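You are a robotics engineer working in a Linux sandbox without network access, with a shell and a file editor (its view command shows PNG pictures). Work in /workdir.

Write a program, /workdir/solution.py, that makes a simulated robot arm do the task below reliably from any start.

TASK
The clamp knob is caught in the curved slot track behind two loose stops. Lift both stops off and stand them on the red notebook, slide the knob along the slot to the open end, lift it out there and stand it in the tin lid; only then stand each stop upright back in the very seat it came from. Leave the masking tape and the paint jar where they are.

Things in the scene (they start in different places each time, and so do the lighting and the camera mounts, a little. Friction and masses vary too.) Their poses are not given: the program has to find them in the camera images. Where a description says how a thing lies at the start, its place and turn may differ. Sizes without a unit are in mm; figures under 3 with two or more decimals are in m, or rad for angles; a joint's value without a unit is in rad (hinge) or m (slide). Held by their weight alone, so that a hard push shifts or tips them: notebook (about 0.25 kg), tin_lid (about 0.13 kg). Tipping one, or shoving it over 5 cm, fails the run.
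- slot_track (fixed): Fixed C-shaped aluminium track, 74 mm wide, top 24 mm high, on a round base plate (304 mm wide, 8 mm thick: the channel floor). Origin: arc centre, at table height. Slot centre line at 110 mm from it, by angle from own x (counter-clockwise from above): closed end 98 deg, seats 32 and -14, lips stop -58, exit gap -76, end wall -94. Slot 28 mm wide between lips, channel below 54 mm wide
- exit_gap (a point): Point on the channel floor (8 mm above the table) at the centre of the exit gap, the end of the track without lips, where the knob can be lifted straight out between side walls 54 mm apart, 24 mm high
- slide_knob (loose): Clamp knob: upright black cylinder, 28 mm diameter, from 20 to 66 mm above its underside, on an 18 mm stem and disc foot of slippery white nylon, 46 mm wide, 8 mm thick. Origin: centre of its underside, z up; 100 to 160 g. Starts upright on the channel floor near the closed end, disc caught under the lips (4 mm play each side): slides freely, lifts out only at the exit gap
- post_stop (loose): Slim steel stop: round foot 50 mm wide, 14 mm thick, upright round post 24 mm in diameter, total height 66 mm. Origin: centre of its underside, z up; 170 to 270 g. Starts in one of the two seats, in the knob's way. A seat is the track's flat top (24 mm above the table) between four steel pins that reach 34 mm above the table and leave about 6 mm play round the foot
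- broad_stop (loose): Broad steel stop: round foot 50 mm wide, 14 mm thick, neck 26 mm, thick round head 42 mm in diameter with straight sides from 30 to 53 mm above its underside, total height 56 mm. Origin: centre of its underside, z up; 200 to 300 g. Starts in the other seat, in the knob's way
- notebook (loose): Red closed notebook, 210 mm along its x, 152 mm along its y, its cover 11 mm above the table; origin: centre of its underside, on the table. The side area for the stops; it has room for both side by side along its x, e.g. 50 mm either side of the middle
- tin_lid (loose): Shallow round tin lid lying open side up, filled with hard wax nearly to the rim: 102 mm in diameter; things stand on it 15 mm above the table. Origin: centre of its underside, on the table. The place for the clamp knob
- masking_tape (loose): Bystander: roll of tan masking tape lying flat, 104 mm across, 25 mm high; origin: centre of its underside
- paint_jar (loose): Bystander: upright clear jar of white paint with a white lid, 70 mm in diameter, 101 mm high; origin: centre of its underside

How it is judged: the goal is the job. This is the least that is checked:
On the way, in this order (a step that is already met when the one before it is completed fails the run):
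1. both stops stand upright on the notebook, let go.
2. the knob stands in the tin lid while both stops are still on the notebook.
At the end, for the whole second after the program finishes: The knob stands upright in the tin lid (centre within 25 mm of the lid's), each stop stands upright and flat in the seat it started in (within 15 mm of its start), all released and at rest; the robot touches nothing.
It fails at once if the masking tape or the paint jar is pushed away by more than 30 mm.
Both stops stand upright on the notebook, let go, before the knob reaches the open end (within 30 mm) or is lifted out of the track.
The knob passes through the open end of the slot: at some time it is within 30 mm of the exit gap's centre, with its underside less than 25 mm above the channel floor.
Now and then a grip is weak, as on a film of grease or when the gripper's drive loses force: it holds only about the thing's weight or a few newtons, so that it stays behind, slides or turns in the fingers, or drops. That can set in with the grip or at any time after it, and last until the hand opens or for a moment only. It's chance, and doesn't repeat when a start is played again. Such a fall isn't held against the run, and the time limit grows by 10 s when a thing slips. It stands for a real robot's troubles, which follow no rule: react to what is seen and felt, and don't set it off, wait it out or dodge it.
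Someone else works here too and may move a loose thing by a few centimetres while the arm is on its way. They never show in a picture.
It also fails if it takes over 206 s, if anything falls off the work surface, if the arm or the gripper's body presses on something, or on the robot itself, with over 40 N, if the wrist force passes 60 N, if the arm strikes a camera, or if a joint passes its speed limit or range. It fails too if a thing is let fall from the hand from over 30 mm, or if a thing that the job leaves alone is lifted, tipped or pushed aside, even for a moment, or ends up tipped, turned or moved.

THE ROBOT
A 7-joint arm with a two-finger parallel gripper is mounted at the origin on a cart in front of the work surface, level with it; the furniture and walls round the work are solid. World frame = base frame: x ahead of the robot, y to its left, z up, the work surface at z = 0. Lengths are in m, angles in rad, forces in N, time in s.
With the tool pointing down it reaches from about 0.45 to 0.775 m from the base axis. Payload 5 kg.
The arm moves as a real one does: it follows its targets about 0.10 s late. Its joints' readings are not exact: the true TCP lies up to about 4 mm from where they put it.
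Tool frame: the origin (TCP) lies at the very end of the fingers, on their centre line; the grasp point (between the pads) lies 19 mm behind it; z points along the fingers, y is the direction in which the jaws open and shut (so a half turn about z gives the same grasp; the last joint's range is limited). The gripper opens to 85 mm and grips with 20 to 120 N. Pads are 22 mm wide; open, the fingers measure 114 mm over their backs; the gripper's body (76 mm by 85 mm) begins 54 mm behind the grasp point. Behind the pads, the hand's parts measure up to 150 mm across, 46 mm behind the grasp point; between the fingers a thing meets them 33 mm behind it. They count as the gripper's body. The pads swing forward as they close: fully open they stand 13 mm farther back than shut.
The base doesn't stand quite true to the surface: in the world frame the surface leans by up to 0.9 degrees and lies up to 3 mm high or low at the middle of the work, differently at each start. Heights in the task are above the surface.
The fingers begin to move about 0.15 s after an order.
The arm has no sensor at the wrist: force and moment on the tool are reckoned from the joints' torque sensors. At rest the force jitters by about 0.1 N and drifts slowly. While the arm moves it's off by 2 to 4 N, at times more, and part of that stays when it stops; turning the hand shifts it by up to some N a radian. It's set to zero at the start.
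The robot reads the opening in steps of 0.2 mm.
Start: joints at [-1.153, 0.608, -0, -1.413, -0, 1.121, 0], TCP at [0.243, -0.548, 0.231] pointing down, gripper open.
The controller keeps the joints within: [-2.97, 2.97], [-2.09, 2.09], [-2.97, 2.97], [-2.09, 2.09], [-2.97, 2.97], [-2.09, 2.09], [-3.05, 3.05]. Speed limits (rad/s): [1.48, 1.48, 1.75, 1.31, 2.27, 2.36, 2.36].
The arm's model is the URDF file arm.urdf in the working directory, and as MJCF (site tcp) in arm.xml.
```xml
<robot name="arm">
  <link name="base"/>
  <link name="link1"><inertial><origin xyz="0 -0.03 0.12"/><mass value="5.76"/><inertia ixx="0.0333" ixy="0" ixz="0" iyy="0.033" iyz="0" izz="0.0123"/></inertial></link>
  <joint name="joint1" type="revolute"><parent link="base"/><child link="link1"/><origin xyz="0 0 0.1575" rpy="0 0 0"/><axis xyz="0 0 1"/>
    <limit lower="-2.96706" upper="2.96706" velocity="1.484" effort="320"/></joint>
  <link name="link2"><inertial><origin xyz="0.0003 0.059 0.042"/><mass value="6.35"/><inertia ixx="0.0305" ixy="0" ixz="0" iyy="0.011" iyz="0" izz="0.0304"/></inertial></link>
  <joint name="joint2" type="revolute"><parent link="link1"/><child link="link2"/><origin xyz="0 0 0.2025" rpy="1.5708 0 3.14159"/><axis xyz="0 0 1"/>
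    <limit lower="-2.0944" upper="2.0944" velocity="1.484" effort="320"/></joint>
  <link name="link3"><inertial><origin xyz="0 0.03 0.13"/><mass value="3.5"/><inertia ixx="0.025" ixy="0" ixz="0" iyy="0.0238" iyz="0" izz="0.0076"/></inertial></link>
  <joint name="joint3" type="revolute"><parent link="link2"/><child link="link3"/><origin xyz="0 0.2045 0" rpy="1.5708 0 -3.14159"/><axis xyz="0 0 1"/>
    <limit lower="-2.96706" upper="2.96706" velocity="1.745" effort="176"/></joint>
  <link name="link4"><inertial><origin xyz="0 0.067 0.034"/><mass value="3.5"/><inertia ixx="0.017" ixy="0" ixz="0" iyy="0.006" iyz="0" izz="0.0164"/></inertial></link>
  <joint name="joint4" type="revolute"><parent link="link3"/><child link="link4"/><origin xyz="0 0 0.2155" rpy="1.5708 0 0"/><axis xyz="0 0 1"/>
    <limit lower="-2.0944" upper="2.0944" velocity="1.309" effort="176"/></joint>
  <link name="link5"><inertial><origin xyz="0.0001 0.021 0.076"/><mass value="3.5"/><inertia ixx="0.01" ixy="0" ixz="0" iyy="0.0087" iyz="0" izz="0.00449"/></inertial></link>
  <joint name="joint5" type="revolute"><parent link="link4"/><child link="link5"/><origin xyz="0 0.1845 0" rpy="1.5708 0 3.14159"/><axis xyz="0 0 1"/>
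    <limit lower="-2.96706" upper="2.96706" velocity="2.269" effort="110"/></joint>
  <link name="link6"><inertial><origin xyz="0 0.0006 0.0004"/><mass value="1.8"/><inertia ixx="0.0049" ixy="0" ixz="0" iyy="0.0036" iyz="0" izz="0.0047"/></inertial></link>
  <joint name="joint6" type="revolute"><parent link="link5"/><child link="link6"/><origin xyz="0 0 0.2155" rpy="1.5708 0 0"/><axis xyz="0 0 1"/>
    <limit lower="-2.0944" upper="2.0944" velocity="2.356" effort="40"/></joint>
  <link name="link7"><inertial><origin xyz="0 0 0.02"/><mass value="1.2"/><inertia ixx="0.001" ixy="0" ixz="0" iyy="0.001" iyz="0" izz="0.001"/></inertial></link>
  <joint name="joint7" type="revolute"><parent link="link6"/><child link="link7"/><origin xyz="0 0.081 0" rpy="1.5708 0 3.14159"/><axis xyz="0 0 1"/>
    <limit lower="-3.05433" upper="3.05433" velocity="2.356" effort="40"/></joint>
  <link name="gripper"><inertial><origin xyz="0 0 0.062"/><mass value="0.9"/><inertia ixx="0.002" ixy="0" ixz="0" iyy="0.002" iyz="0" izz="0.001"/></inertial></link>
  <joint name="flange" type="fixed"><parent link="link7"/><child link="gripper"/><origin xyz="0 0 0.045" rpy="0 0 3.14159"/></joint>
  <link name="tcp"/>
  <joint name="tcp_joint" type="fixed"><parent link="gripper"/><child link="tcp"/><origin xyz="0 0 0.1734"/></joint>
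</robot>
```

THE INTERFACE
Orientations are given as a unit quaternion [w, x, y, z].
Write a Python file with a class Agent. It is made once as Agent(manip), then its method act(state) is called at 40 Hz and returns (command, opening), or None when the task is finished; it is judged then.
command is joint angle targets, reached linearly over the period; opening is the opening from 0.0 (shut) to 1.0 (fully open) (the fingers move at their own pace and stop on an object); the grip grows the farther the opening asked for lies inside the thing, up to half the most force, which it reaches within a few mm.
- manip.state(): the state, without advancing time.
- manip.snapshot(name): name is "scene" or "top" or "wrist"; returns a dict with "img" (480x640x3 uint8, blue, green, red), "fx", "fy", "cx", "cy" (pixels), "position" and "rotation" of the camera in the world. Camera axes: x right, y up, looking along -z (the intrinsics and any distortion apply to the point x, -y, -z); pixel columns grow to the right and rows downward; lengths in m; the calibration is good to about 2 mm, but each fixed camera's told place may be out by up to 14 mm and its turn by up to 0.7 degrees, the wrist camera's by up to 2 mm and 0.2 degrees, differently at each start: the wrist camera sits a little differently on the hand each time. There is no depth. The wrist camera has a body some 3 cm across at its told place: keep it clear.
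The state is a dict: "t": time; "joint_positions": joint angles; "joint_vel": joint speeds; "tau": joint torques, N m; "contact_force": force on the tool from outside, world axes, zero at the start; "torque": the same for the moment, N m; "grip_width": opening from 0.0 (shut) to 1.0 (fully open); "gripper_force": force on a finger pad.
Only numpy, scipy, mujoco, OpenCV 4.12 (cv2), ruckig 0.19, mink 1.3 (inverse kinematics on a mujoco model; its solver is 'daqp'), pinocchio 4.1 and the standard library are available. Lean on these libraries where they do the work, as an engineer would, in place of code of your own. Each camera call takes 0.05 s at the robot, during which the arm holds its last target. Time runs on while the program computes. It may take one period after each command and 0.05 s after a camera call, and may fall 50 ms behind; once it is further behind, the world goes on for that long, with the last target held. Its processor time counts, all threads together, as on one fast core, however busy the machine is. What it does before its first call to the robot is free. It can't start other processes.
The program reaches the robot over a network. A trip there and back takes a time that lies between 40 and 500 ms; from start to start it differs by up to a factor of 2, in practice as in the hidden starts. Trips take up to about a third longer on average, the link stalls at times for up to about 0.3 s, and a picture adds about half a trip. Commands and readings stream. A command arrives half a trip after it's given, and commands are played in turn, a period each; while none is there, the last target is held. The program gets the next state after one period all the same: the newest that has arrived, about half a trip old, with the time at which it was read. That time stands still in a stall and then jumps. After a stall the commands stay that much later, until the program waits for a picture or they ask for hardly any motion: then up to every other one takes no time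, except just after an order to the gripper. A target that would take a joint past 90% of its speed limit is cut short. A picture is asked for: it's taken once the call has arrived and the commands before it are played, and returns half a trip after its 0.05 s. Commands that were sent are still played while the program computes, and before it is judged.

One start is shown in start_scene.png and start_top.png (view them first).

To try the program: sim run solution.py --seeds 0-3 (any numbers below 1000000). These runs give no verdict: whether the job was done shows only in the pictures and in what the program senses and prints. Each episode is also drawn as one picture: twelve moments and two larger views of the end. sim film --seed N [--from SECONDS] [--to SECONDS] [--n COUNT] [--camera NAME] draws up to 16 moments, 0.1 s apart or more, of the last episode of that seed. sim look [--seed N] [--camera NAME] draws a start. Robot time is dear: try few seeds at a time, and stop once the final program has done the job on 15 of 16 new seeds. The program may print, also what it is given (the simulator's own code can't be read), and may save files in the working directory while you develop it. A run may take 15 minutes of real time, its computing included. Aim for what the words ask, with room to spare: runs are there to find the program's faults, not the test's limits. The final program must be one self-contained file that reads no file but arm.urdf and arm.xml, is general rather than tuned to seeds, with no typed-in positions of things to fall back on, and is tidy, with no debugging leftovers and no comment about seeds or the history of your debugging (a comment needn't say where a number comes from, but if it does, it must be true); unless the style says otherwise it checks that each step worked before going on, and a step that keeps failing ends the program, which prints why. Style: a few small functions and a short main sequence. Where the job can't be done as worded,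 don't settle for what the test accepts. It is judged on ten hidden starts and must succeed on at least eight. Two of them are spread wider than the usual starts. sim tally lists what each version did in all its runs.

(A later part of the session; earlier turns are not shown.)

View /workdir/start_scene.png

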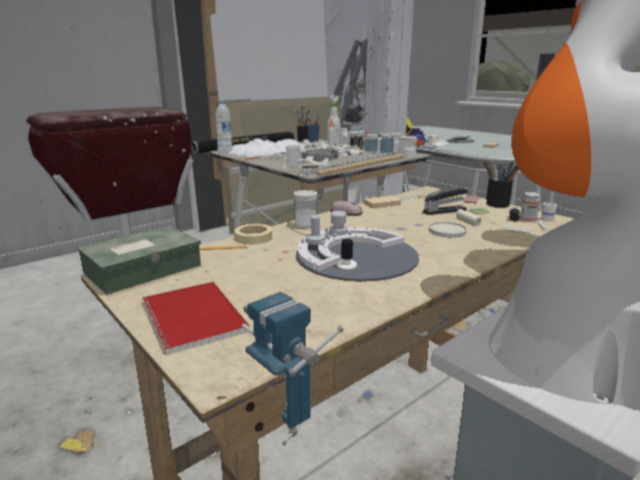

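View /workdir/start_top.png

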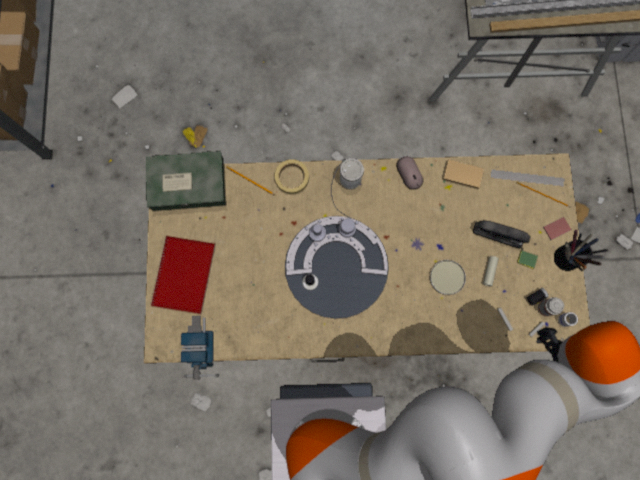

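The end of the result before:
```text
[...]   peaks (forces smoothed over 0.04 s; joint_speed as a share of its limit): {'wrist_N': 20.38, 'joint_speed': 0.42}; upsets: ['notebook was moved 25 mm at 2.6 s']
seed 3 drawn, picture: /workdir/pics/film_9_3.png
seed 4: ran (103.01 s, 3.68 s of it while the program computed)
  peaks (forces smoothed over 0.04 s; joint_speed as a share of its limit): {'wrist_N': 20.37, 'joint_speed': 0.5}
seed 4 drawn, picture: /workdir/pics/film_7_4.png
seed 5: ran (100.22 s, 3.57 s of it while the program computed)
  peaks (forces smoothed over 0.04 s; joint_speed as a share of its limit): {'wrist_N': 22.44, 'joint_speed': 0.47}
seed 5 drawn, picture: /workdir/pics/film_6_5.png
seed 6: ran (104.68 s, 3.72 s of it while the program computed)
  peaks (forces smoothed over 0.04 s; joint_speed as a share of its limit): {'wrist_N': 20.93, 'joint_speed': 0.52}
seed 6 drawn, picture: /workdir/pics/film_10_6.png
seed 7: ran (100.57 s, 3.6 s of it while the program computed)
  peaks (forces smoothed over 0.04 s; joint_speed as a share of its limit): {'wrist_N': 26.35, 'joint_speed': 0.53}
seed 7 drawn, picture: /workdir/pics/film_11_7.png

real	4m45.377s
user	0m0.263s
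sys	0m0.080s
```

```bash
cd /workdir; cat > ends.py <<'E'
import sys,glob,os,cv2,numpy as np,pickle,collections
I=[];D=collections.defaultdict(list)
for s in sys.argv[1:]:
    f=max(glob.glob(f'pics/film_*_{s}.png'),key=os.path.getmtime);im=cv2.imread(f)[675:]
    im=np.hstack([im[:,:600],cv2.resize(im[130:355,715:1115],None,fx=2,fy=2,interpolation=cv2.INTER_CUBIC)]);cv2.putText(im,s,(10,70),0,1.6,(255,0,0),3);I.append(im)
    if os.path.exists(f'd/run_{s}.pkl'):
        for i,n,p,m,w in pickle.load(open(f'd/run_{s}.pkl','rb'))['fits']: D[w,n].append((round(float(m),2),s,i))
for k in D: print(k,np.median([x[0] for x in D[k]]),sorted(D[k])[:4])
if len(I)%2:I.append(I[0]*0)
cv2.imwrite('e.png',cv2.resize(np.vstack([np.hstack(I[i:i+2]) for i in range(0,len(I),2)]),None,fx=.68,fy=.68,interpolation=cv2.INTER_AREA))
E
python3 ends.py 2 3 4 5 6 7; python3 show.py 7; python3 tr.py 7;  python3 tr.py 5
```

View /workdir/e.png

```text
('survey', 'TRACK') 0.86 [(0.84, '3', 1), (0.85, '4', 1), (0.86, '2', 1), (0.86, '5', 1)]
('see', 'BROAD_STOP') 0.86 [(0.68, '3', 24), (0.7, '3', 8), (0.76, '7', 28), (0.78, '2', 2)]
('see_held', 'BROAD_STOP') 0.79 [(0.65, '3', 9), (0.65, '3', 9), (0.66, '3', 23), (0.67, '3', 23)]
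('see', 'POST_STOP') 0.835 [(0.65, '3', 2), (0.67, '3', 29), (0.75, '6', 2), (0.79, '7', 23)]
('see_held', 'POST_STOP') 0.62 [(0.55, '5', 8), (0.56, '5', 8), (0.56, '7', 8), (0.56, '7', 22)]
('see', 'KNOB') 0.7350000000000001 [(0.59, '4', 13), (0.62, '3', 13), (0.63, '7', 12), (0.65, '5', 12)]
('see_held', 'KNOB') 0.63 [(0.44, '4', 14), (0.46, '4', 14), (0.46, '6', 14), (0.47, '2', 14)]
('see_track', 'TRACK') 0.3 [(0.16, '5', 14), (0.2, '5', 13), (0.2, '6', 14), (0.2, '7', 13)]
('see', 'LID') 0.69 [(0.57, '7', 16), (0.59, '6', 17), (0.61, '7', 17), (0.63, '3', 18)]
3.9 #1 survey TRACK [451.7 -30.7  -1. ] tilt 0.3 m 0.87 hand [-46.1   2.5 201. ]
6.3 #2 see BROAD_STOP [546.6  22.7  23.4] tilt 0.0 m 0.78 hand [ -2.5   0.1 101.7]
10.3 #3 see_held BROAD_STOP [546.8  21.9  66.2] tilt 0.0 m 0.74 hand [ 0.7  0.5 18.6]
10.3 #3 see_held BROAD_STOP [547.2  22.1  66.5] tilt 0.8 m 0.74 hand [ 0.8  0.  18.4]
13.6 #4 see_held BROAD_STOP [533.1 277.2  66.3] tilt 0.0 m 0.78 hand [ 0.8  0.3 18.6]
13.6 #4 see_held BROAD_STOP [533.2 277.6  66.7] tilt 0.7 m 0.78 hand [ 0.9 -0.2 18.3]
17.2 feel (-0.025, 4) True moved -4.1
19.5 #5 see BROAD_STOP [532.1 277.7  16.1] tilt 0.0 m 0.86 hand [ -0.1   0.2 108.9]
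22.7 #7 see POST_STOP [557.8 -65.   25.7] tilt 0.0 m 0.82 hand [ 1.5  0.7 99.3]
26.6 #8 see_held POST_STOP [558.1 -65.4  63.9] tilt 0.0 m 0.56 hand [ 0.4  0.4 24. ]
26.6 #8 see_held POST_STOP [558.3 -65.2  63.7] tilt 0.4 m 0.58 hand [ 0.5  0.2 24.2]
31.4 #9 see_held POST_STOP [438.8 290.9  64.1] tilt 0.0 m 0.65 hand [ 0.7  0.3 23.9]
31.4 #9 see_held POST_STOP [438.9 291.1  63.7] tilt 0.5 m 0.66 hand [ 0.7  0.1 24.4]
36.6 feel (-0.025, 4) True moved -9.8
38.9 #10 see POST_STOP [437.9 290.9  16.7] tilt 0.0 m 0.87 hand [ -0.2   0.5 108.3]
41.7 #12 see KNOB [474.9  76.2   8.5] tilt 0.0 m 0.63 hand [ -0.9   0.1 116.5]
44.9 #13 see_held KNOB [475.5  75.5  10.5] tilt 0.0 m 0.49 hand [ 0.4  0.7 31.3]
44.9 #13 see_held KNOB [476.3  76.4  11.9] tilt 0.7 m 0.48 hand [ 1.2 -0.1 29.9]
44.9 #13 see_track TRACK [450.9 -30.8  -0.3] tilt 0.3 m 0.20 hand [-24.2 107.   42. ]
53.0 #14 see_held KNOB [ 470.9 -138.4   12.7] tilt 0.0 m 0.66 hand [ 1.1  0.  29.7]
53.0 #14 see_held KNOB [ 471.1 -138.3   12.6] tilt 0.5 m 0.63 hand [ 1.3 -0.  29.9]
53.0 #14 see_track TRACK [452.6 -31.6  -1.7] tilt 0.3 m 0.30 hand [ -17.2 -106.8   44.2]
56.7 feel (0.008, 12) False moved 8.9
57.8 #15 see_held KNOB [ 471.3 -140.1   66.4] tilt 0.0 m 0.65 hand [ 1.1  0.1 29.7]
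57.8 #15 see_held KNOB [ 471.4 -139.9   65.4] tilt 1.1 m 0.62 hand [ 1.2 -0.  30.7]
59.9 #16 see_held KNOB [ 432.9 -323.8   66.5] tilt 0.0 m 0.67 hand [ 1.1  0.3 29.7]
59.9 #16 see_held KNOB [ 432.9 -323.6   69.7] tilt 2.5 m 0.60 hand [ 1.2  0.1 26.6]
59.9 #16 see LID [ 428.5 -331.    -1. ] tilt 0.0 m 0.57 hand [-3.3  7.5 97.3]
60.9 #17 see_held KNOB [ 428.4 -331.    66.5] tilt 0.0 m 0.67 hand [ 1.1  0.2 29.8]
60.9 #17 see_held KNOB [ 428.5 -330.9   69.6] tilt 2.4 m 0.62 hand [ 1.1  0.1 26.6]
60.9 #17 see LID [ 426.3 -332.6   -1. ] tilt 0.0 m 0.61 hand [-1.   1.8 97.3]
66.2 feel (-0.025, 4) True moved -10.4
68.5 #18 see KNOB [ 426.3 -333.    13.4] tilt 0.0 m 0.80 hand [  0.1   0.3 111.6]
68.8 #19 see LID [ 426.2 -332.5   -1.6] tilt 0.0 m 0.69 hand [ -0.1  -0.3 126.6]
72.2 #20 see POST_STOP [437.9 291.   16.9] tilt 0.0 m 0.87 hand [  0.1  -0.3 108.1]
76.1 #21 see_held POST_STOP [438.5 290.9  63.1] tilt 0.0 m 0.62 hand [ 0.6  0.1 24. ]
76.1 #21 see_held POST_STOP [438.4 291.   62. ] tilt 0.6 m 0.64 hand [ 0.5  0.  25.1]
79.3 #22 see_held POST_STOP [557.5 -66.   63.2] tilt 0.0 m 0.56 hand [ 0.7  0.2 24. ]
79.3 #22 see_held POST_STOP [557.3 -65.9  62.1] tilt 0.4 m 0.57 hand [ 0.5  0.1 25.1]
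79.3 #22 see_track TRACK [451.9 -30.4  -1.1] tilt 0.3 m 0.37 hand [-104.9  -35.4   88.3]
81.9 feel (-0.025, 4) True moved -2.8
84.1 #23 see POST_STOP [555.7 -65.2  26.1] tilt 0.0 m 0.79 hand [-0.6  0.4 98.9]
84.6 #24 see_track TRACK [451.9 -30.4  -1. ] tilt 0.3 m 0.58 hand [-104.5  -34.5  126. ]
87.0 #25 see BROAD_STOP [532.1 277.8  16.3] tilt 0.0 m 0.86 hand [  0.   -0.2 108.7]
91.1 #26 see_held BROAD_STOP [532.3 277.4  63.7] tilt 0.0 m 0.80 hand [ 0.2  0.4 21. ]
91.1 #26 see_held BROAD_STOP [532.4 277.7  63.5] tilt 0.7 m 0.79 hand [ 0.3  0.1 21.2]
93.6 #27 see_held BROAD_STOP [549.   20.5  63.8] tilt 0.0 m 0.73 hand [ 0.4  0.5 21.1]
93.6 #27 see_held BROAD_STOP [549.   20.6  63.2] tilt 0.6 m 0.73 hand [ 0.3  0.4 21.7]
93.6 #27 see_track TRACK [450.7 -30.1  -1. ] tilt 0.3 m 0.22 hand [-42.5 102.4  85.9]
96.2 feel (-0.025, 4) True moved -2.9
98.4 #28 see BROAD_STOP [547.1  21.4  23.5] tilt 0.0 m 0.76 hand [ -0.8   0.5 101.5]
98.9 #29 see_track TRACK [450.7 -29.8  -0.5] tilt 0.4 m 0.51 hand [-41.7 101.5 125.5]
[  9.  546.6  22.7  44.4 546.8  22.7  44.6  -0.9  -0.6  16.5  40.2  58.4  31.2]
[  9.4 546.6  22.7  49.6 546.8  22.7  44.6  -2.7  -0.5  11.8  40.2  59.2  31.2]
[ 17.4 531.6 278.1  34.6 531.5 278.2  34.4 -10.   -2.6  24.2  40.2  62.8  76.2]
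[ 25.4 557.8 -65.   49.7 557.8 -65.   49.7  -7.3  -1.6  29.4  22.7  58.9  12.5]
[ 36.8 437.7 291.6  40.2 437.8 291.6  40.   -8.1  -4.9  29.5  22.5  62.   57.5]
[ 44.6 474.9  76.2  41.5 474.9  76.2  41.6  -7.3  -1.   32.6  26.3  52.9  16.5]
[  66.4  425.2 -332.5   43.2  425.4 -332.7   43.    -6.3    2.9   27.2   26.1   63.7   61.5]
[ 74.8 437.9 291.   40.9 438.  291.   40.9  -5.2   1.6  28.8  22.7  59.   12.5]
[ 82.1 555.8 -64.6  50.9 555.9 -64.7  50.8  -6.8   1.5  24.4  22.5  61.3  57.5]
[ 89.8 532.1 277.8  37.3 532.2 277.8  37.6  -4.4  -1.3  17.2  40.   58.6  31.2]
[ 90.  532.1 277.8  37.4 532.2 277.8  37.6  -4.9  -1.6  13.2  40.   59.3  31.2]
[ 96.4 548.   21.7  48.1 548.2  21.6  47.8  -4.1  -0.4  21.2  40.   62.9  76.2]
[  8.8 586.  -56.3  41.5 586.1 -56.3  41.6  -6.6  -0.   42.7  40.2  56.4  31.2]
[  18.7  496.7 -334.2   25.2  496.5 -334.2   25.    -9.2    1.1   24.5   40.    63.1   76.2]
[ 26.6 577.6  27.7  45.3 577.7  27.7  45.4  -1.7  -2.3  12.2  22.7  58.2  12.5]
[  36.   395.9 -336.4   27.6  395.9 -336.5   27.5   -2.9   -1.1   15.4   22.5   60.5   57.5]
[  36.1  395.9 -336.4   27.6  395.9 -336.5   27.4   -4.6    0.1   25.8   22.5   61.6   57.5]
[ 44.2 512.5  82.1  37.7 512.6  82.1  37.8  -1.4  -2.   17.4  26.3  58.2  16.5]
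[ 65.  474.6 379.8  48.7 474.8 379.9  48.5  -3.7  -4.2  20.1  26.3  62.2  61.5]
[  73.5  396.6 -338.4   29.7  396.7 -338.5   29.8   -3.4   -2.2   16.7   22.7   58.1   12.5]
[ 81.2 579.   29.9  48.1 579.2  29.8  47.8  -4.4  -4.5  20.   22.5  60.8  57.5]
[  88.6  496.9 -335.9   26.6  497.  -335.8   26.6   -5.7   -4.    38.4   40.2   55.4   31.2]
[ 96.  589.1 -56.8  43.7 589.2 -56.8  43.6  -3.1  -1.4  14.3  40.   62.3  76.2]
[ 96.1 589.1 -56.8  43.7 589.2 -56.9  43.5  -5.   -1.2  23.7  40.   63.2  76.2]
```

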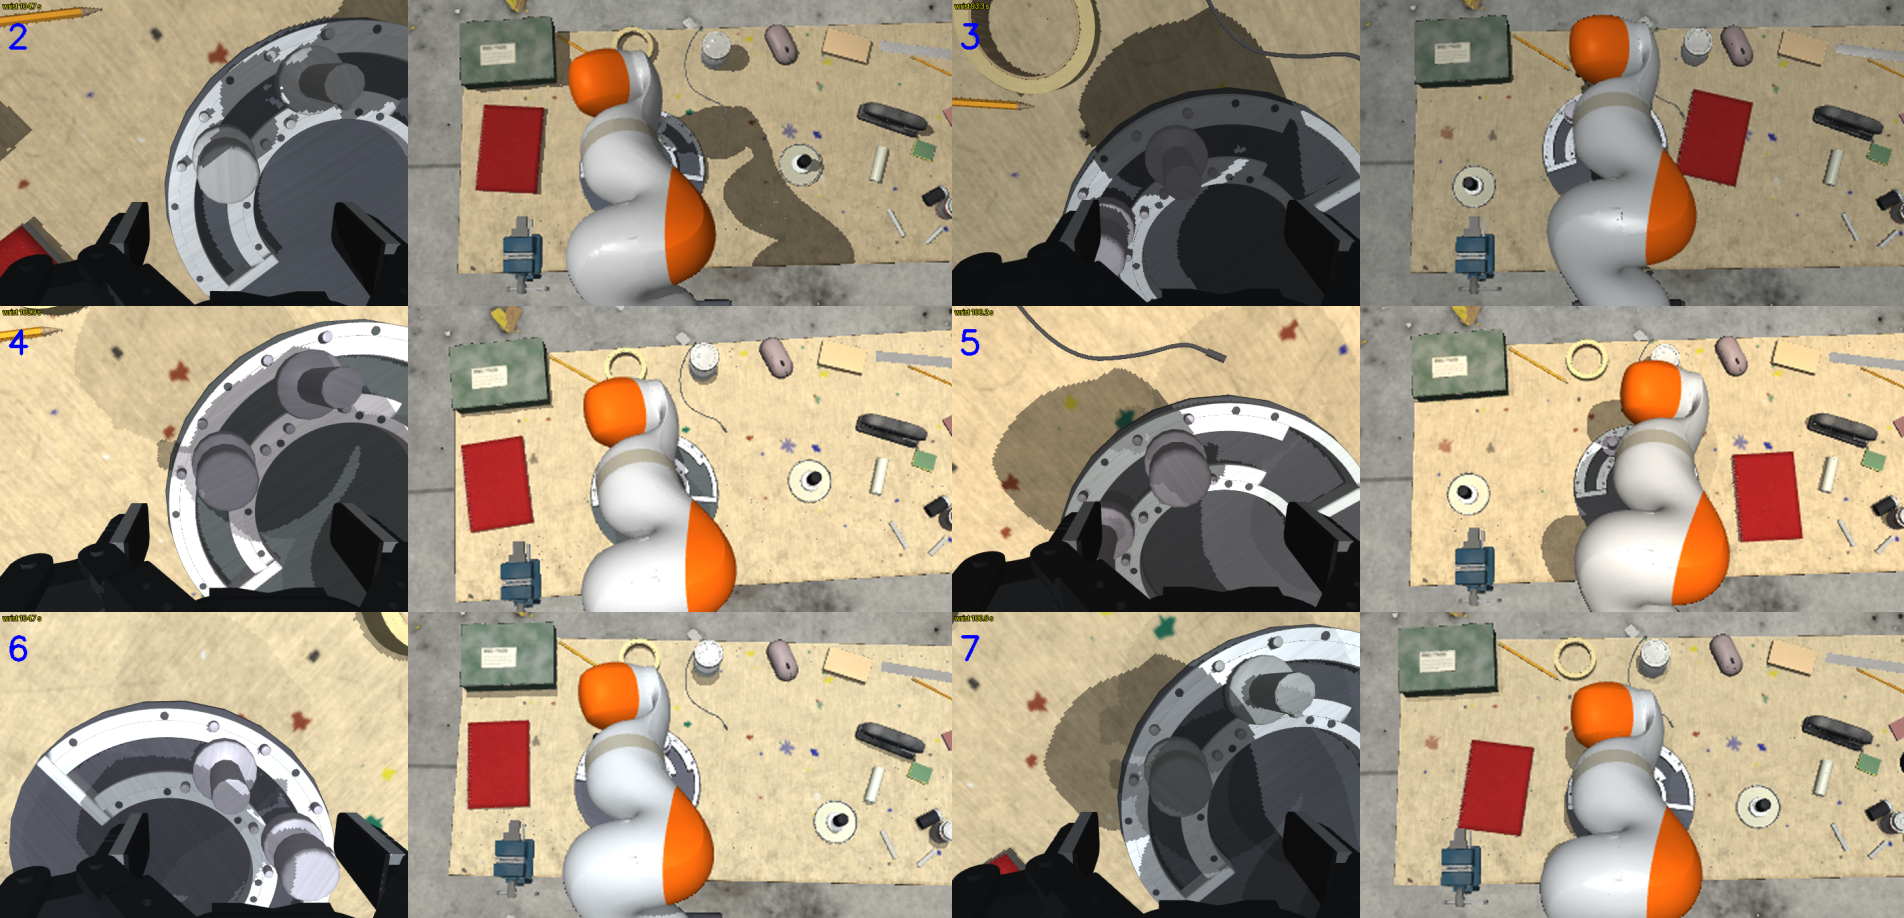

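```bash
cd /workdir; python3 - <<'E'
from ed import Ed
e=Ed()
e.rep("from collections import namedtuple",'''"""Take the clamp knob out of the slot track and put the two stops back.

Things are found by fitting edge models to the pictures: roughly from the top camera, then
from the wrist camera just before each grasp, before each set-down and after each release.
"""
from collections import namedtuple''')
e.between("PERIOD = 0.025","def at_height","")
i=e.s.index("def at_height");j=e.s.index("def red_points");helpers=e.s[i:j];e.s=e.s[:i]+"\n"+e.s[j:]
e.between("MM = 1e-3","def turn",'''MM = 1e-3
UP = np.array([0.0, 0.0, 1.0])

SLOT_RADIUS, PLATE_RADIUS, TRACK_WIDTH = 110 * MM, 152 * MM, 74 * MM
FLOOR, TRACK_TOP, NOTEBOOK_TOP, LID_TOP = 8 * MM, 24 * MM, 11 * MM, 15 * MM
CLOSED_END, LIPS_END, EXIT_GAP, END_WALL = np.radians([98, -58, -76, -94])
SEATS = np.radians([32, -14])
NOTEBOOK_HALF = np.array([105, 76]) * MM

PERIOD = 0.025
JAWS, GRASP_DEPTH = 85 * MM, 19 * MM
REACH = 0.425, 0.775
HOVER = 0.125  # height of the fingertips when the empty hand looks or travels
CARRY = 0.065  # height of a carried thing's underside
TRIES = 4

Pose = namedtuple("Pose", "p R", defaults=[np.eye(3)])


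class Trouble(Exception):
    """A step did not work."""


# ---------------------------------------------------------------- geometry

''')
e.rep("def disc(",helpers+'''def lean(pose):
    """The rotation vector that tips the vertical onto the pose's z axis."""
    return unit(np.cross(UP, pose.R[:, 2])) * np.arccos(np.clip(pose.R[2, 2], -1, 1))


def disc(''')
e.rep("class Round:","# ---------------------------------------------------------------- vision\n\nclass Round:")
e.between("def agreement","def search",'''def agreement(view, shape, pose, shifts=np.zeros((1, 3))):
    """For each shift of the pose, how well the outline lies on edges: 0 by chance, 1 at best."""
    points, normals = view.outline(shape, pose)
    nx, ny = normals.T
    wanted = np.c_[nx * nx - ny * ny, 2 * nx * ny] / len(points)
    return np.concatenate([np.einsum("spk,pk->s", sample(view.grain, view.project(points + part[:, None])), wanted)
                           for part in np.array_split(shifts, len(shifts) // 1000 + 1)])


''')
e.between("def red_points","def follow_notebook",'''def redness(view):
    """+1 where the picture shows the notebook's red, -1 where it shows the tan bench, else 0."""
    blue, green, red = cv2.blur(view.img, (3, 3)).transpose(2, 0, 1)
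    is_red = (red > 2 * green + 10) & (green < blue + 0.15 * red)
    is_bench = (green > 1.1 * blue + 5) & (red < 1.5 * green)
    return is_red.astype(float) - is_bench


def find_notebook(view):
    blobs, _ = cv2.findContours(np.uint8(redness(view) > 0), cv2.RETR_EXTERNAL, cv2.CHAIN_APPROX_NONE)
    for blob in blobs:
        centre, size, angle = cv2.minAreaRect(np.float32(view.on_plane(blob[:, 0], NOTEBOOK_TOP)[:, :2]))
        if np.allclose(sorted(size, reverse=True), 2 * NOTEBOOK_HALF, atol=0.04):
            yaw = (angle + 90 * (size[0] < size[1]) + 90) % 180 - 90
            return Pose(at_height(centre, 0), turn(np.radians(yaw)))
    raise Trouble("the notebook is not in sight")


''')
e.rep("    points, votes = red_points(view, guess.p[2] + NOTEBOOK_TOP)\n","""    pixels = np.mgrid[0:640:10, 0:480:10].reshape(2, -1).T
    points, votes = view.on_plane(pixels, guess.p[2] + NOTEBOOK_TOP), redness(view)[pixels[:, 1], pixels[:, 0]]
""")
e.rep("< 500:","< 100:")
e.rep("points[votes != 0][::7], votes[votes != 0][::7]","points[votes != 0], votes[votes != 0]")
e.between("    rim = np.concatenate","    best =","    rim = agreement(view, LID, Pose(around), shifts)\n")
e.between("class Thing:","class Scene",'''# ---------------------------------------------------------------- the scene

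class Thing:
    """A stop or the knob; hold is the height (mm) above its underside at which the fingers end."""

    def __init__(self, name, shape, hold):
        self.name, self.shape, self.hold = name, shape, hold * MM
        self.width = 2 * shape.cylinders[-1, 0]
        self.pose = None
        self.in_hand = None  # pose in the tool frame
        self.seat = None  # angle of the seat a stop came from
        self.in_slot = False


''')
e.between("        on_lips =","        on_notebook","""        on_lips = (abs(radius - SLOT_RADIUS) < TRACK_WIDTH / 2) & (angle > LIPS_END) & (angle < CLOSED_END)
""")
e.between("        table = self","    def clearance",'''        on_lid = apart(p, self.lid.p) < LID.cylinders[0, 0]
        return np.select([on_lips & (not thing.in_slot), radius < PLATE_RADIUS, on_notebook, on_lid],
                         [self.track.p[2] + TRACK_TOP, self.track.p[2] + FLOOR,
                          self.notebook.p[2] + NOTEBOOK_TOP, self.lid.p[2] + LID_TOP], self.track.p[2])

    def in_channel(self, p):
        return (abs(apart(p, self.track.p) - SLOT_RADIUS) < 0.015 and END_WALL < self.slot_angle(p) < CLOSED_END
                and p[2] < self.track.p[2] + (FLOOR + TRACK_TOP) / 2)

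''')
e.between("    def see_track","def pointing_down",'''    def see_track(self, view):
        """Correct the track's place for this part of the workspace; a part of it in view will do."""
        pose, match = refine(view, TRACK, self.track, (5, 5, 0.1))
        if match < 0.08:
            raise Trouble("the track is not in sight")
        self.track = pose

    def see(self, view, thing, radius):
        """Look for the thing near where it was, upright or leaning on an edge; True if it is seen."""
        places = thing.pose.p + disc(radius, 1.5 * MM)
        places[:, 2] = self.support(thing, places)
        places = places[self.clearance(thing, places) > 0.015]
        pose = search(view, thing.shape, [Pose(thing.pose.p)], places - thing.pose.p)
        pose, match = refine(view, thing.shape, search(view, thing.shape, [pose], disc(0.01, MM)))
        if match < 0.65 and not thing.in_slot:
            leaning = [swung(Pose(pose.p + z * UP), pose.p + 0.04 * UP, angle * axis) for z in (-0.006, 0.004, 0.014)
                       for angle in (0.2, 0.4) for axis in heading(np.radians(range(0, 360, 30)))]
            other = search(view, thing.shape, leaning, disc(0.02, 1.5 * MM))
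            other, other_match = refine(view, thing.shape, other, (5, 5, 3), (5, 5, 5))
            if other_match > max(0.55, match + 0.1):
                pose, match = other, other_match
        if match < 0.45:
            return False
        thing.pose, thing.in_slot = pose, thing is self.knob and self.in_channel(pose.p)
        return True


class Notebook:
    """A place to stand a thing: the notebook, about `along` from its middle."""
    tolerance = 0.02

    def __init__(self, scene, thing, along):
        self.scene, self.thing, self.along = scene, thing, along

    def see(self, view):
        self.scene.notebook = follow_notebook(view, self.scene.notebook)

    def felt_at(self, z):
        self.scene.notebook.p[2] = z - NOTEBOOK_TOP

    def spot(self):
        offsets = np.linspace(-0.05, 0.05, 11)
        spots = self.scene.notebook.p + offsets[:, None] * self.scene.notebook.R[:, 0]
        room = np.minimum(self.scene.clearance(self.thing, spots), 0.06)
        return spots[np.argmax(room - 0.1 * abs(offsets - self.along))]


class Lid:
    """A place to stand a thing: the middle of the tin lid."""
    tolerance = 0.012

    def __init__(self, scene):
        self.scene = scene

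    def see(self, view):
        pose, match = refine(view, LID, find_lid(view, self.scene.lid.p, 0.08))
        if match < 0.25:
            raise Trouble("the tin lid is not under the hand")
        self.scene.lid = pose

    def felt_at(self, z):
        self.scene.lid.p[2] = z - LID_TOP

    def spot(self):
        return self.scene.lid.p


class Seat:
    """A place to stand a thing: the track's top between four pins."""
    tolerance = 0.005

    def __init__(self, scene, angle):
        self.scene, self.angle = scene, angle

    def see(self, view):
        self.scene.see_track(view)

    def felt_at(self, z):
        if z > self.spot()[2] + 7 * MM:
            raise Trouble("the stop came down on a pin")

    def spot(self):
        return self.scene.on_slot(self.angle, TRACK_TOP)


# ---------------------------------------------------------------- motion

''')
e.rep('''"arm.xml")\n''','''"arm.xml")\n        model.jnt_range[:] *= 0.99\n''')
e.rep("        self.grip = None  # opening at which the fingers met the thing they hold\n","        self.grip = None  # opening at which the fingers met the thing they hold\n        self.held_at = self.pose  # where the hand last had hold of it\n")
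e.rep("    def measured(self):",'''    def read(self, state):
        self.state = state
        if not self.dropped():
            self.held_at = self.measured()

    def measured(self):''')
e.rep("self.grip - 4 * MM","self.grip - 6 * MM")
e.between("    def jaws(","        since, last = self",'''    def jaws(self, width, speed):
        """Bring the ordered opening to width, wait for the fingers to stop and return their opening."""
        steps = int(abs(width - self.opening * JAWS) / (speed * PERIOD)) + 2
        for opening in np.linspace(self.opening, min(1.0, width / JAWS), steps):
            self.opening = opening
            yield self.step(self.pose)
''')
e.rep('self.state["t"] + 0.5','self.state["t"] + 0.35')
e.rep("def clear_grasp","# ---------------------------------------------------------------- steps of the job\n\ndef clear_grasp")
e.s=e.s[:e.s.index("def survey")]+'''def survey(arm):
    """Find everything from above, then measure the track and tell the stops apart from close by."""
    scene = Scene((yield from arm.look("top")))
    rough = scene.track
    yield from arm.move(rough.p + [0.05, 0, 0.2], pointing_down(0))
    view = yield from arm.look()
    turns = [Pose(rough.p, turn(a) @ rough.R) for a in np.radians(range(-6, 7))]
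    scene.track, match = refine(view, TRACK, search(view, TRACK, turns, disc(0.06, 0.002)),
                                (10, 10, 3), (0.02, 0.02, 2))
    if match < 0.4:
        raise Trouble("the track is not in sight")
    top_error = scene.track.p - rough.p
    scene.notebook, scene.lid, scene.jar = (Pose(p + top_error, R) for p, R in (scene.notebook, scene.lid, scene.jar))

    def likeness(seats):
        return sum(agreement(view, stop.shape, Pose(scene.on_slot(seat, TRACK_TOP)), disc(0.008, MM / 2)).max()
                   for stop, seat in zip(scene.stops, seats))

    for stop, seat in zip(scene.stops, max(SEATS, SEATS[::-1], key=likeness)):
        stop.seat, stop.pose = seat, Pose(scene.on_slot(seat, TRACK_TOP))
    behind_stops = [Pose(scene.on_slot(a, FLOOR)) for a in np.linspace(SEATS[0] + 0.4, CLOSED_END, 25)]
    scene.knob.pose, scene.knob.in_slot = search(view, KNOB, behind_stops, disc(0.004, MM)), True
    return scene


def locate(arm, scene, thing):
    """Hover right over the thing and measure how it stands; returns the picture."""
    for offset in np.array([[0, 0, 0], [-0.09, 0, 0], [0, 0.1, 0], [0, -0.1, 0], [0.09, 0, 0]]):
        for _ in range(3):
            over = at_height(thing.pose.p + offset, 0)
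            over = unit(over) * np.clip(apart(over, 0), *REACH) + HOVER * UP
            yield from arm.move(over, clear_grasp(scene, thing, over))
            view = yield from arm.look()
            if not scene.see(view, thing, 0.18 if offset.any() else 0.08):
                break
            if apart(thing.pose.p, over) < 0.02:
                return view
            offset = np.zeros(3)
    raise Trouble(f"the {thing.name} is not seen standing anywhere near; it may have fallen over")


def grasp(arm, thing):
    """Come down along the thing's axis and close gently on it."""
    above = swung(Pose(at_height(thing.pose.p, HOVER), arm.pose.R), thing.pose.p, lean(thing.pose))
    arm.opening = min(1.0, (thing.width + 0.045) / JAWS)
    yield from arm.move(*above)
    yield from arm.move(thing.pose.p + thing.hold * thing.pose.R[:, 2], speed=0.1)
    yield from arm.settle()
    arm.free, arm.opening = arm.force(), (thing.width + 0.012) / JAWS
    width = yield from arm.jaws(thing.width - 0.01, speed=0.025)
    if abs(width - thing.width) > 4 * MM:
        raise Trouble(f"the fingers missed the {thing.name}")
    arm.grip, thing.in_hand = width, Pose((thing.pose.p - arm.pose.p) @ arm.pose.R, arm.pose.R.T @ thing.pose.R)


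def see_held(arm, thing):
    """Measure whether the thing has slid or swung in the fingers; returns the picture."""
    view = yield from arm.look()
    hand, shape = arm.held_at, thing.shape
    thing.pose = Pose(hand.p + hand.R @ thing.in_hand.p, hand.R @ thing.in_hand.R)
    if arm.dropped():
        raise Trouble(f"the {thing.name} slipped out of the fingers")
    kept, kept_match = refine(view, shape, search(view, shape, [thing.pose], disc(3 * MM, MM / 2)))
    pads = hand.p - GRASP_DEPTH * hand.R[:, 2]
    swings = [swung(Pose(thing.pose.p + hand.R[:, 1] * ((kept.p - thing.pose.p) @ hand.R[:, 1]), kept.R),
                    pads, angle * hand.R[:, 1]) for angle in np.radians(range(-21, 22, 7))]
    slides = np.mgrid[-10:11, 0:1, -20:36:2].reshape(3, -1).T * MM @ hand.R.T
    slid, slid_match = refine(view, shape, search(view, shape, swings, slides), (3, 3, 3), (1, 1, 1))
    thing.pose = slid if slid_match > kept_match + 0.1 else kept
    thing.in_hand = Pose((thing.pose.p - hand.p) @ hand.R, hand.R.T @ thing.pose.R)
    return view


def slide_out(arm, scene, knob):
    """Lead the knob along the slot, giving way to its walls, and ease it up in the exit gap."""
    scene.see_track((yield from see_held(arm, knob)))
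    start = scene.slot_angle(knob.pose.p)
    offset = at_height(arm.pose.p - knob.pose.p, arm.pose.p[2] + 2 * MM - scene.on_slot(start, 0)[2])
    yield from arm.move(scene.on_slot(start, 0) + offset, speed=0.01)
    yield from arm.settle()

    def stuck():
        return arm.dropped() or np.linalg.norm(arm.force() - arm.free) > 25

    for share in profile(abs(start - EXIT_GAP) * SLOT_RADIUS + MM, 0.035, stuck):
        push = arm.force() - arm.free
        offset += 0.01 * MM * (push - push.clip([-8, -8, -6], [8, 8, 4]))
        yield arm.step(Pose(scene.on_slot(start + share * (EXIT_GAP - start), 0) + offset, arm.pose.R))
    scene.see_track((yield from see_held(arm, knob)))
    miss = at_height(scene.on_slot(EXIT_GAP, 0) - knob.pose.p, 0)
    if np.linalg.norm(miss) > 6 * MM:
        raise Trouble("the knob did not get to the exit gap")
    yield from arm.move(arm.pose.p + miss, speed=0.01)
    if (yield from arm.feel(0.008, limit=12)):
        raise Trouble("the knob catches in the exit gap")


def lift(arm, scene, thing):
    upright = swung(arm.pose, thing.pose.p, -lean(thing.pose))
    yield from arm.move(at_height(arm.pose.p, scene.track.p[2] + CARRY + thing.hold), speed=0.08)
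    yield from arm.move(arm.pose.p, upright.R)
    yield from see_held(arm, thing)
    if thing.in_hand.p[2] > thing.hold + 0.01 or np.linalg.norm(lean(thing.pose)) > 0.2:
        raise Trouble(f"the {thing.name} slides in the fingers")
    thing.in_slot = False


def carry(arm, scene, thing, place):
    """Take the thing over the place and line the two up in one picture."""
    end = at_height(place.spot(), arm.pose.p[2])
    for point in route(scene, thing, arm.pose.p, end):
        yield from arm.move(point, clear_grasp(scene, thing, end), speed=0.18)
    for _ in range(5):
        place.see((yield from see_held(arm, thing)))
        miss = at_height(place.spot() - thing.pose.p, 0)
        upright = swung(arm.pose, thing.pose.p, -lean(thing.pose))
        yield from arm.move(upright.p + miss, upright.R, speed=0.1)
        if np.linalg.norm(miss) < 8 * MM:
            return
    raise Trouble(f"the {thing.name} does not line up with its place")


def set_down(arm, scene, thing):
    """Lower the held thing, the last stretch by feel, until it stands."""
    yield from see_held(arm, thing)
    gap = thing.pose.p[2] - scene.support(thing, thing.pose.p)
    doubt = 0.011 + 0.01 * apart(thing.pose.p, scene.track.p)
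    yield from arm.move(arm.pose.p - max(0, gap - doubt) * UP, speed=0.06)
    yield from arm.feel(-np.clip(gap, 0, doubt) - doubt, limit=3.5)
    yield from see_held(arm, thing)


def let_go(arm, thing):
    arm.grip = None
    yield from arm.jaws(thing.width + 0.035, speed=0.2)
    yield from arm.move(at_height(arm.pose.p, HOVER), speed=0.15)
    arm.opening = 1.0


def transfer(arm, scene, thing, place):
    """One try at moving the thing. On trouble it is stood down where it is, if it is still held."""
    try:
        yield from grasp(arm, thing)
        if thing.in_slot:
            yield from slide_out(arm, scene, thing)
        yield from lift(arm, scene, thing)
        yield from carry(arm, scene, thing, place)
        yield from set_down(arm, scene, thing)
        place.felt_at(thing.pose.p[2])
    except Trouble as trouble:
        print(f"{arm.state['t']:.1f} s: {trouble}")
        if arm.grip is not None:
            with suppress(Trouble):
                yield from set_down(arm, scene, thing)
    yield from let_go(arm, thing)


def bring(arm, scene, thing, place):
    """Move the thing until it is seen standing upright and free in the place."""
    yield from locate(arm, scene, thing)
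    for _ in range(TRIES):
        yield from transfer(arm, scene, thing, place)
        view = yield from locate(arm, scene, thing)
        if apart(thing.pose.p, place.spot()) < 0.04 and np.linalg.norm(lean(thing.pose)) < 0.07:
            place.see(view)
            if apart(thing.pose.p, place.spot()) < place.tolerance:
                return
        print(f"{arm.state['t']:.1f} s: the {thing.name} is not in its place yet")
    raise Trouble(f"moving the {thing.name} failed {TRIES} times")


def job(arm):
    scene = yield from survey(arm)
    stops = sorted(scene.stops, key=lambda stop: apart(stop.pose.p, scene.notebook.p))
    for stop, along in zip(stops, (0.05, -0.05)):
        yield from bring(arm, scene, stop, Notebook(scene, stop, along))
    yield from bring(arm, scene, scene.knob, Lid(scene))
    for stop in reversed(stops):
        yield from bring(arm, scene, stop, Seat(scene, stop.seat))
    print("Done: the knob stands in the lid and both stops are back in their seats.")


class Agent:
    def __init__(self, manip):
        self.arm = Arm(manip)
        self.commands = job(self.arm)

    def act(self, state):
        self.arm.read(state)
        try:
            return next(self.commands, None)
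        except Trouble as trouble:
            print(f"Giving up: {trouble}")
            return None
'''
e.rep("from collections import namedtuple\n","from collections import namedtuple\nfrom contextlib import suppress\n")
e.save()
E
mkdir -p tops; for s in $(seq 100 139); do f=$(sim look --seed $s --camera top | sed 's/picture: //'); cp $f tops/$s.png; done
cat > t4.py <<'E'
from solution import *
import pickle,glob
c=pickle.load(open('d/run_2.pkl','rb'))['shots'][0];I=[]
for f in sorted(glob.glob('tops/*')):
    im=cv2.imread(f);v=View(dict(c,img=im))
    try: s=Scene(v)
    except Trouble as t: print(f,t);I.append(im[130:390,130:560]);continue
    sh=disc(.6,.003);r=agreement(v,LID,Pose(np.array([.6,0,0])),sh);far=apart(sh+[.6,0,0],s.lid.p)>.03
    print(f,s.track.p.round(2),round(np.degrees(np.arctan2(s.track.R[1,0],s.track.R[0,0]))),agreement(v,TRACK,s.track).round(2),'lid',agreement(v,LID,s.lid).round(2),r[far].max().round(2),'jar',apart(s.jar.p,s.track.p).round(2))
    for S,p in((TRACK,s.track),(LID,s.lid),(JAR_LID,s.jar)):
        for u in v.project(v.outline(S,p)[0]): cv2.circle(im,tuple(u.round().astype(int)),1,(0,255,0) if S is not JAR_LID else (255,0,0),-1)
    cv2.circle(im,tuple(v.project(s.notebook.p+.05*s.notebook.R[:,0]).astype(int)),6,(255,255,0),-1);I.append(im[130:390,130:560])
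cv2.imwrite('m.png',cv2.resize(np.vstack([np.hstack(I[i:i+5]) for i in range(0,40,5)]),None,fx=.85,fy=.85,interpolation=cv2.INTER_AREA))
E
python3 t4.py
```

View /workdir/m.png

```text
tops/100.png [0.47 0.13 0.  ] -16 [0.84] lid [0.86] 0.81 jar 0.39
tops/101.png [ 0.52 -0.01  0.  ] -14 [0.85] lid [0.82] 0.89 jar 0.26
tops/102.png [0.54 0.04 0.  ] -20 [0.79] lid [0.81] 0.85 jar 0.3
tops/103.png [0.51 0.12 0.  ] 14 [0.84] lid [0.84] 0.87 jar 0.31
tops/104.png [0.52 0.11 0.  ] -16 [0.79] lid [0.8] 0.85 jar 0.34
tops/105.png [0.49 0.04 0.  ] -12 [0.84] lid [0.81] 0.82 jar 0.35
tops/106.png [0.49 0.01 0.  ] -6 [0.82] lid [0.81] 0.89 jar 0.3
tops/107.png [0.44 0.05 0.  ] -2 [0.86] lid [0.84] 0.81 jar 0.39
tops/108.png [ 0.53 -0.01  0.  ] -30 [0.85] lid [0.77] 0.85 jar 0.28
tops/109.png [0.44 0.05 0.  ] -12 [0.85] lid [0.78] 0.85 jar 0.36
tops/110.png [0.49 0.07 0.  ] 22 [0.8] lid [0.86] 0.81 jar 0.36
tops/111.png [ 0.56 -0.11  0.  ] 10 [0.84] lid [0.79] 0.85 jar 0.28
tops/112.png [ 0.48 -0.01  0.  ] -36 [0.83] lid [0.73] 0.85 jar 0.33
tops/113.png [0.49 0.05 0.  ] 6 [0.84] lid [0.8] 0.83 jar 0.34
tops/114.png [ 0.54 -0.02  0.  ] -6 [0.82] lid [0.81] 0.82 jar 0.25
tops/115.png [ 0.57 -0.07  0.  ] 4 [0.82] lid [0.86] 0.83 jar 0.22
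tops/116.png [0.52 0.   0.  ] 8 [0.84] lid [0.81] 0.81 jar 0.23
tops/117.png [ 0.59 -0.08  0.  ] -22 [0.74] lid [0.86] 0.9 jar 0.22
tops/118.png [0.52 0.07 0.  ] -12 [0.85] lid [0.78] 0.88 jar 0.34
tops/119.png [ 0.48 -0.01  0.  ] -22 [0.86] lid [0.8] 0.81 jar 0.3
tops/120.png [ 0.49 -0.08  0.  ] -16 [0.85] lid [0.88] 0.82 jar 0.31
tops/121.png [0.54 0.08 0.  ] 16 [0.8] lid [0.68] 0.85 jar 0.3
tops/122.png [ 0.49 -0.02  0.  ] -28 [0.83] lid [0.79] 0.83 jar 0.31
tops/123.png [ 0.51 -0.12  0.  ] -38 [0.77] lid [0.83] 0.87 jar 0.29
tops/124.png [ 0.45 -0.05  0.  ] -2 [0.9] lid [0.8] 0.84 jar 0.3
tops/125.png [0.54 0.   0.  ] -20 [0.82] lid [0.81] 0.81 jar 0.28
tops/126.png [0.54 0.07 0.  ] 36 [0.8] lid [0.81] 0.83 jar 0.31
tops/127.png [0.5  0.07 0.  ] 32 [0.81] lid [0.79] 0.8 jar 0.38
tops/128.png [ 0.59 -0.04  0.  ] -4 [0.82] lid [0.68] 0.81 jar 0.22
tops/129.png [ 0.53 -0.06  0.  ] 34 [0.83] lid [0.74] 0.83 jar 0.23
tops/130.png [ 0.47 -0.05  0.  ] -8 [0.84] lid [0.85] 0.91 jar 0.32
tops/131.png [0.5  0.06 0.  ] 2 [0.84] lid [0.85] 0.8 jar 0.38
tops/132.png [0.58 0.04 0.  ] 16 [0.79] lid [0.75] 0.9 jar 0.25
tops/133.png [ 0.48 -0.05  0.  ] -18 [0.81] lid [0.77] 0.91 jar 0.29
tops/134.png [0.48 0.09 0.  ] -8 [0.82] lid [0.75] 0.84 jar 0.34
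tops/135.png [ 0.58 -0.03  0.  ] -2 [0.79] lid [0.8] 0.85 jar 0.23
tops/136.png [0.46 0.1  0.  ] -12 [0.87] lid [0.86] 0.8 jar 0.4
tops/137.png [ 0.5  -0.08  0.  ] 0 [0.82] lid [0.8] 0.88 jar 0.29
tops/138.png [0.5 0.  0. ] 30 [0.84] lid [0.78] 0.82 jar 0.32
tops/139.png [0.47 0.14 0.  ] 0 [0.84] lid [0.74] 0.89 jar 0.38
```

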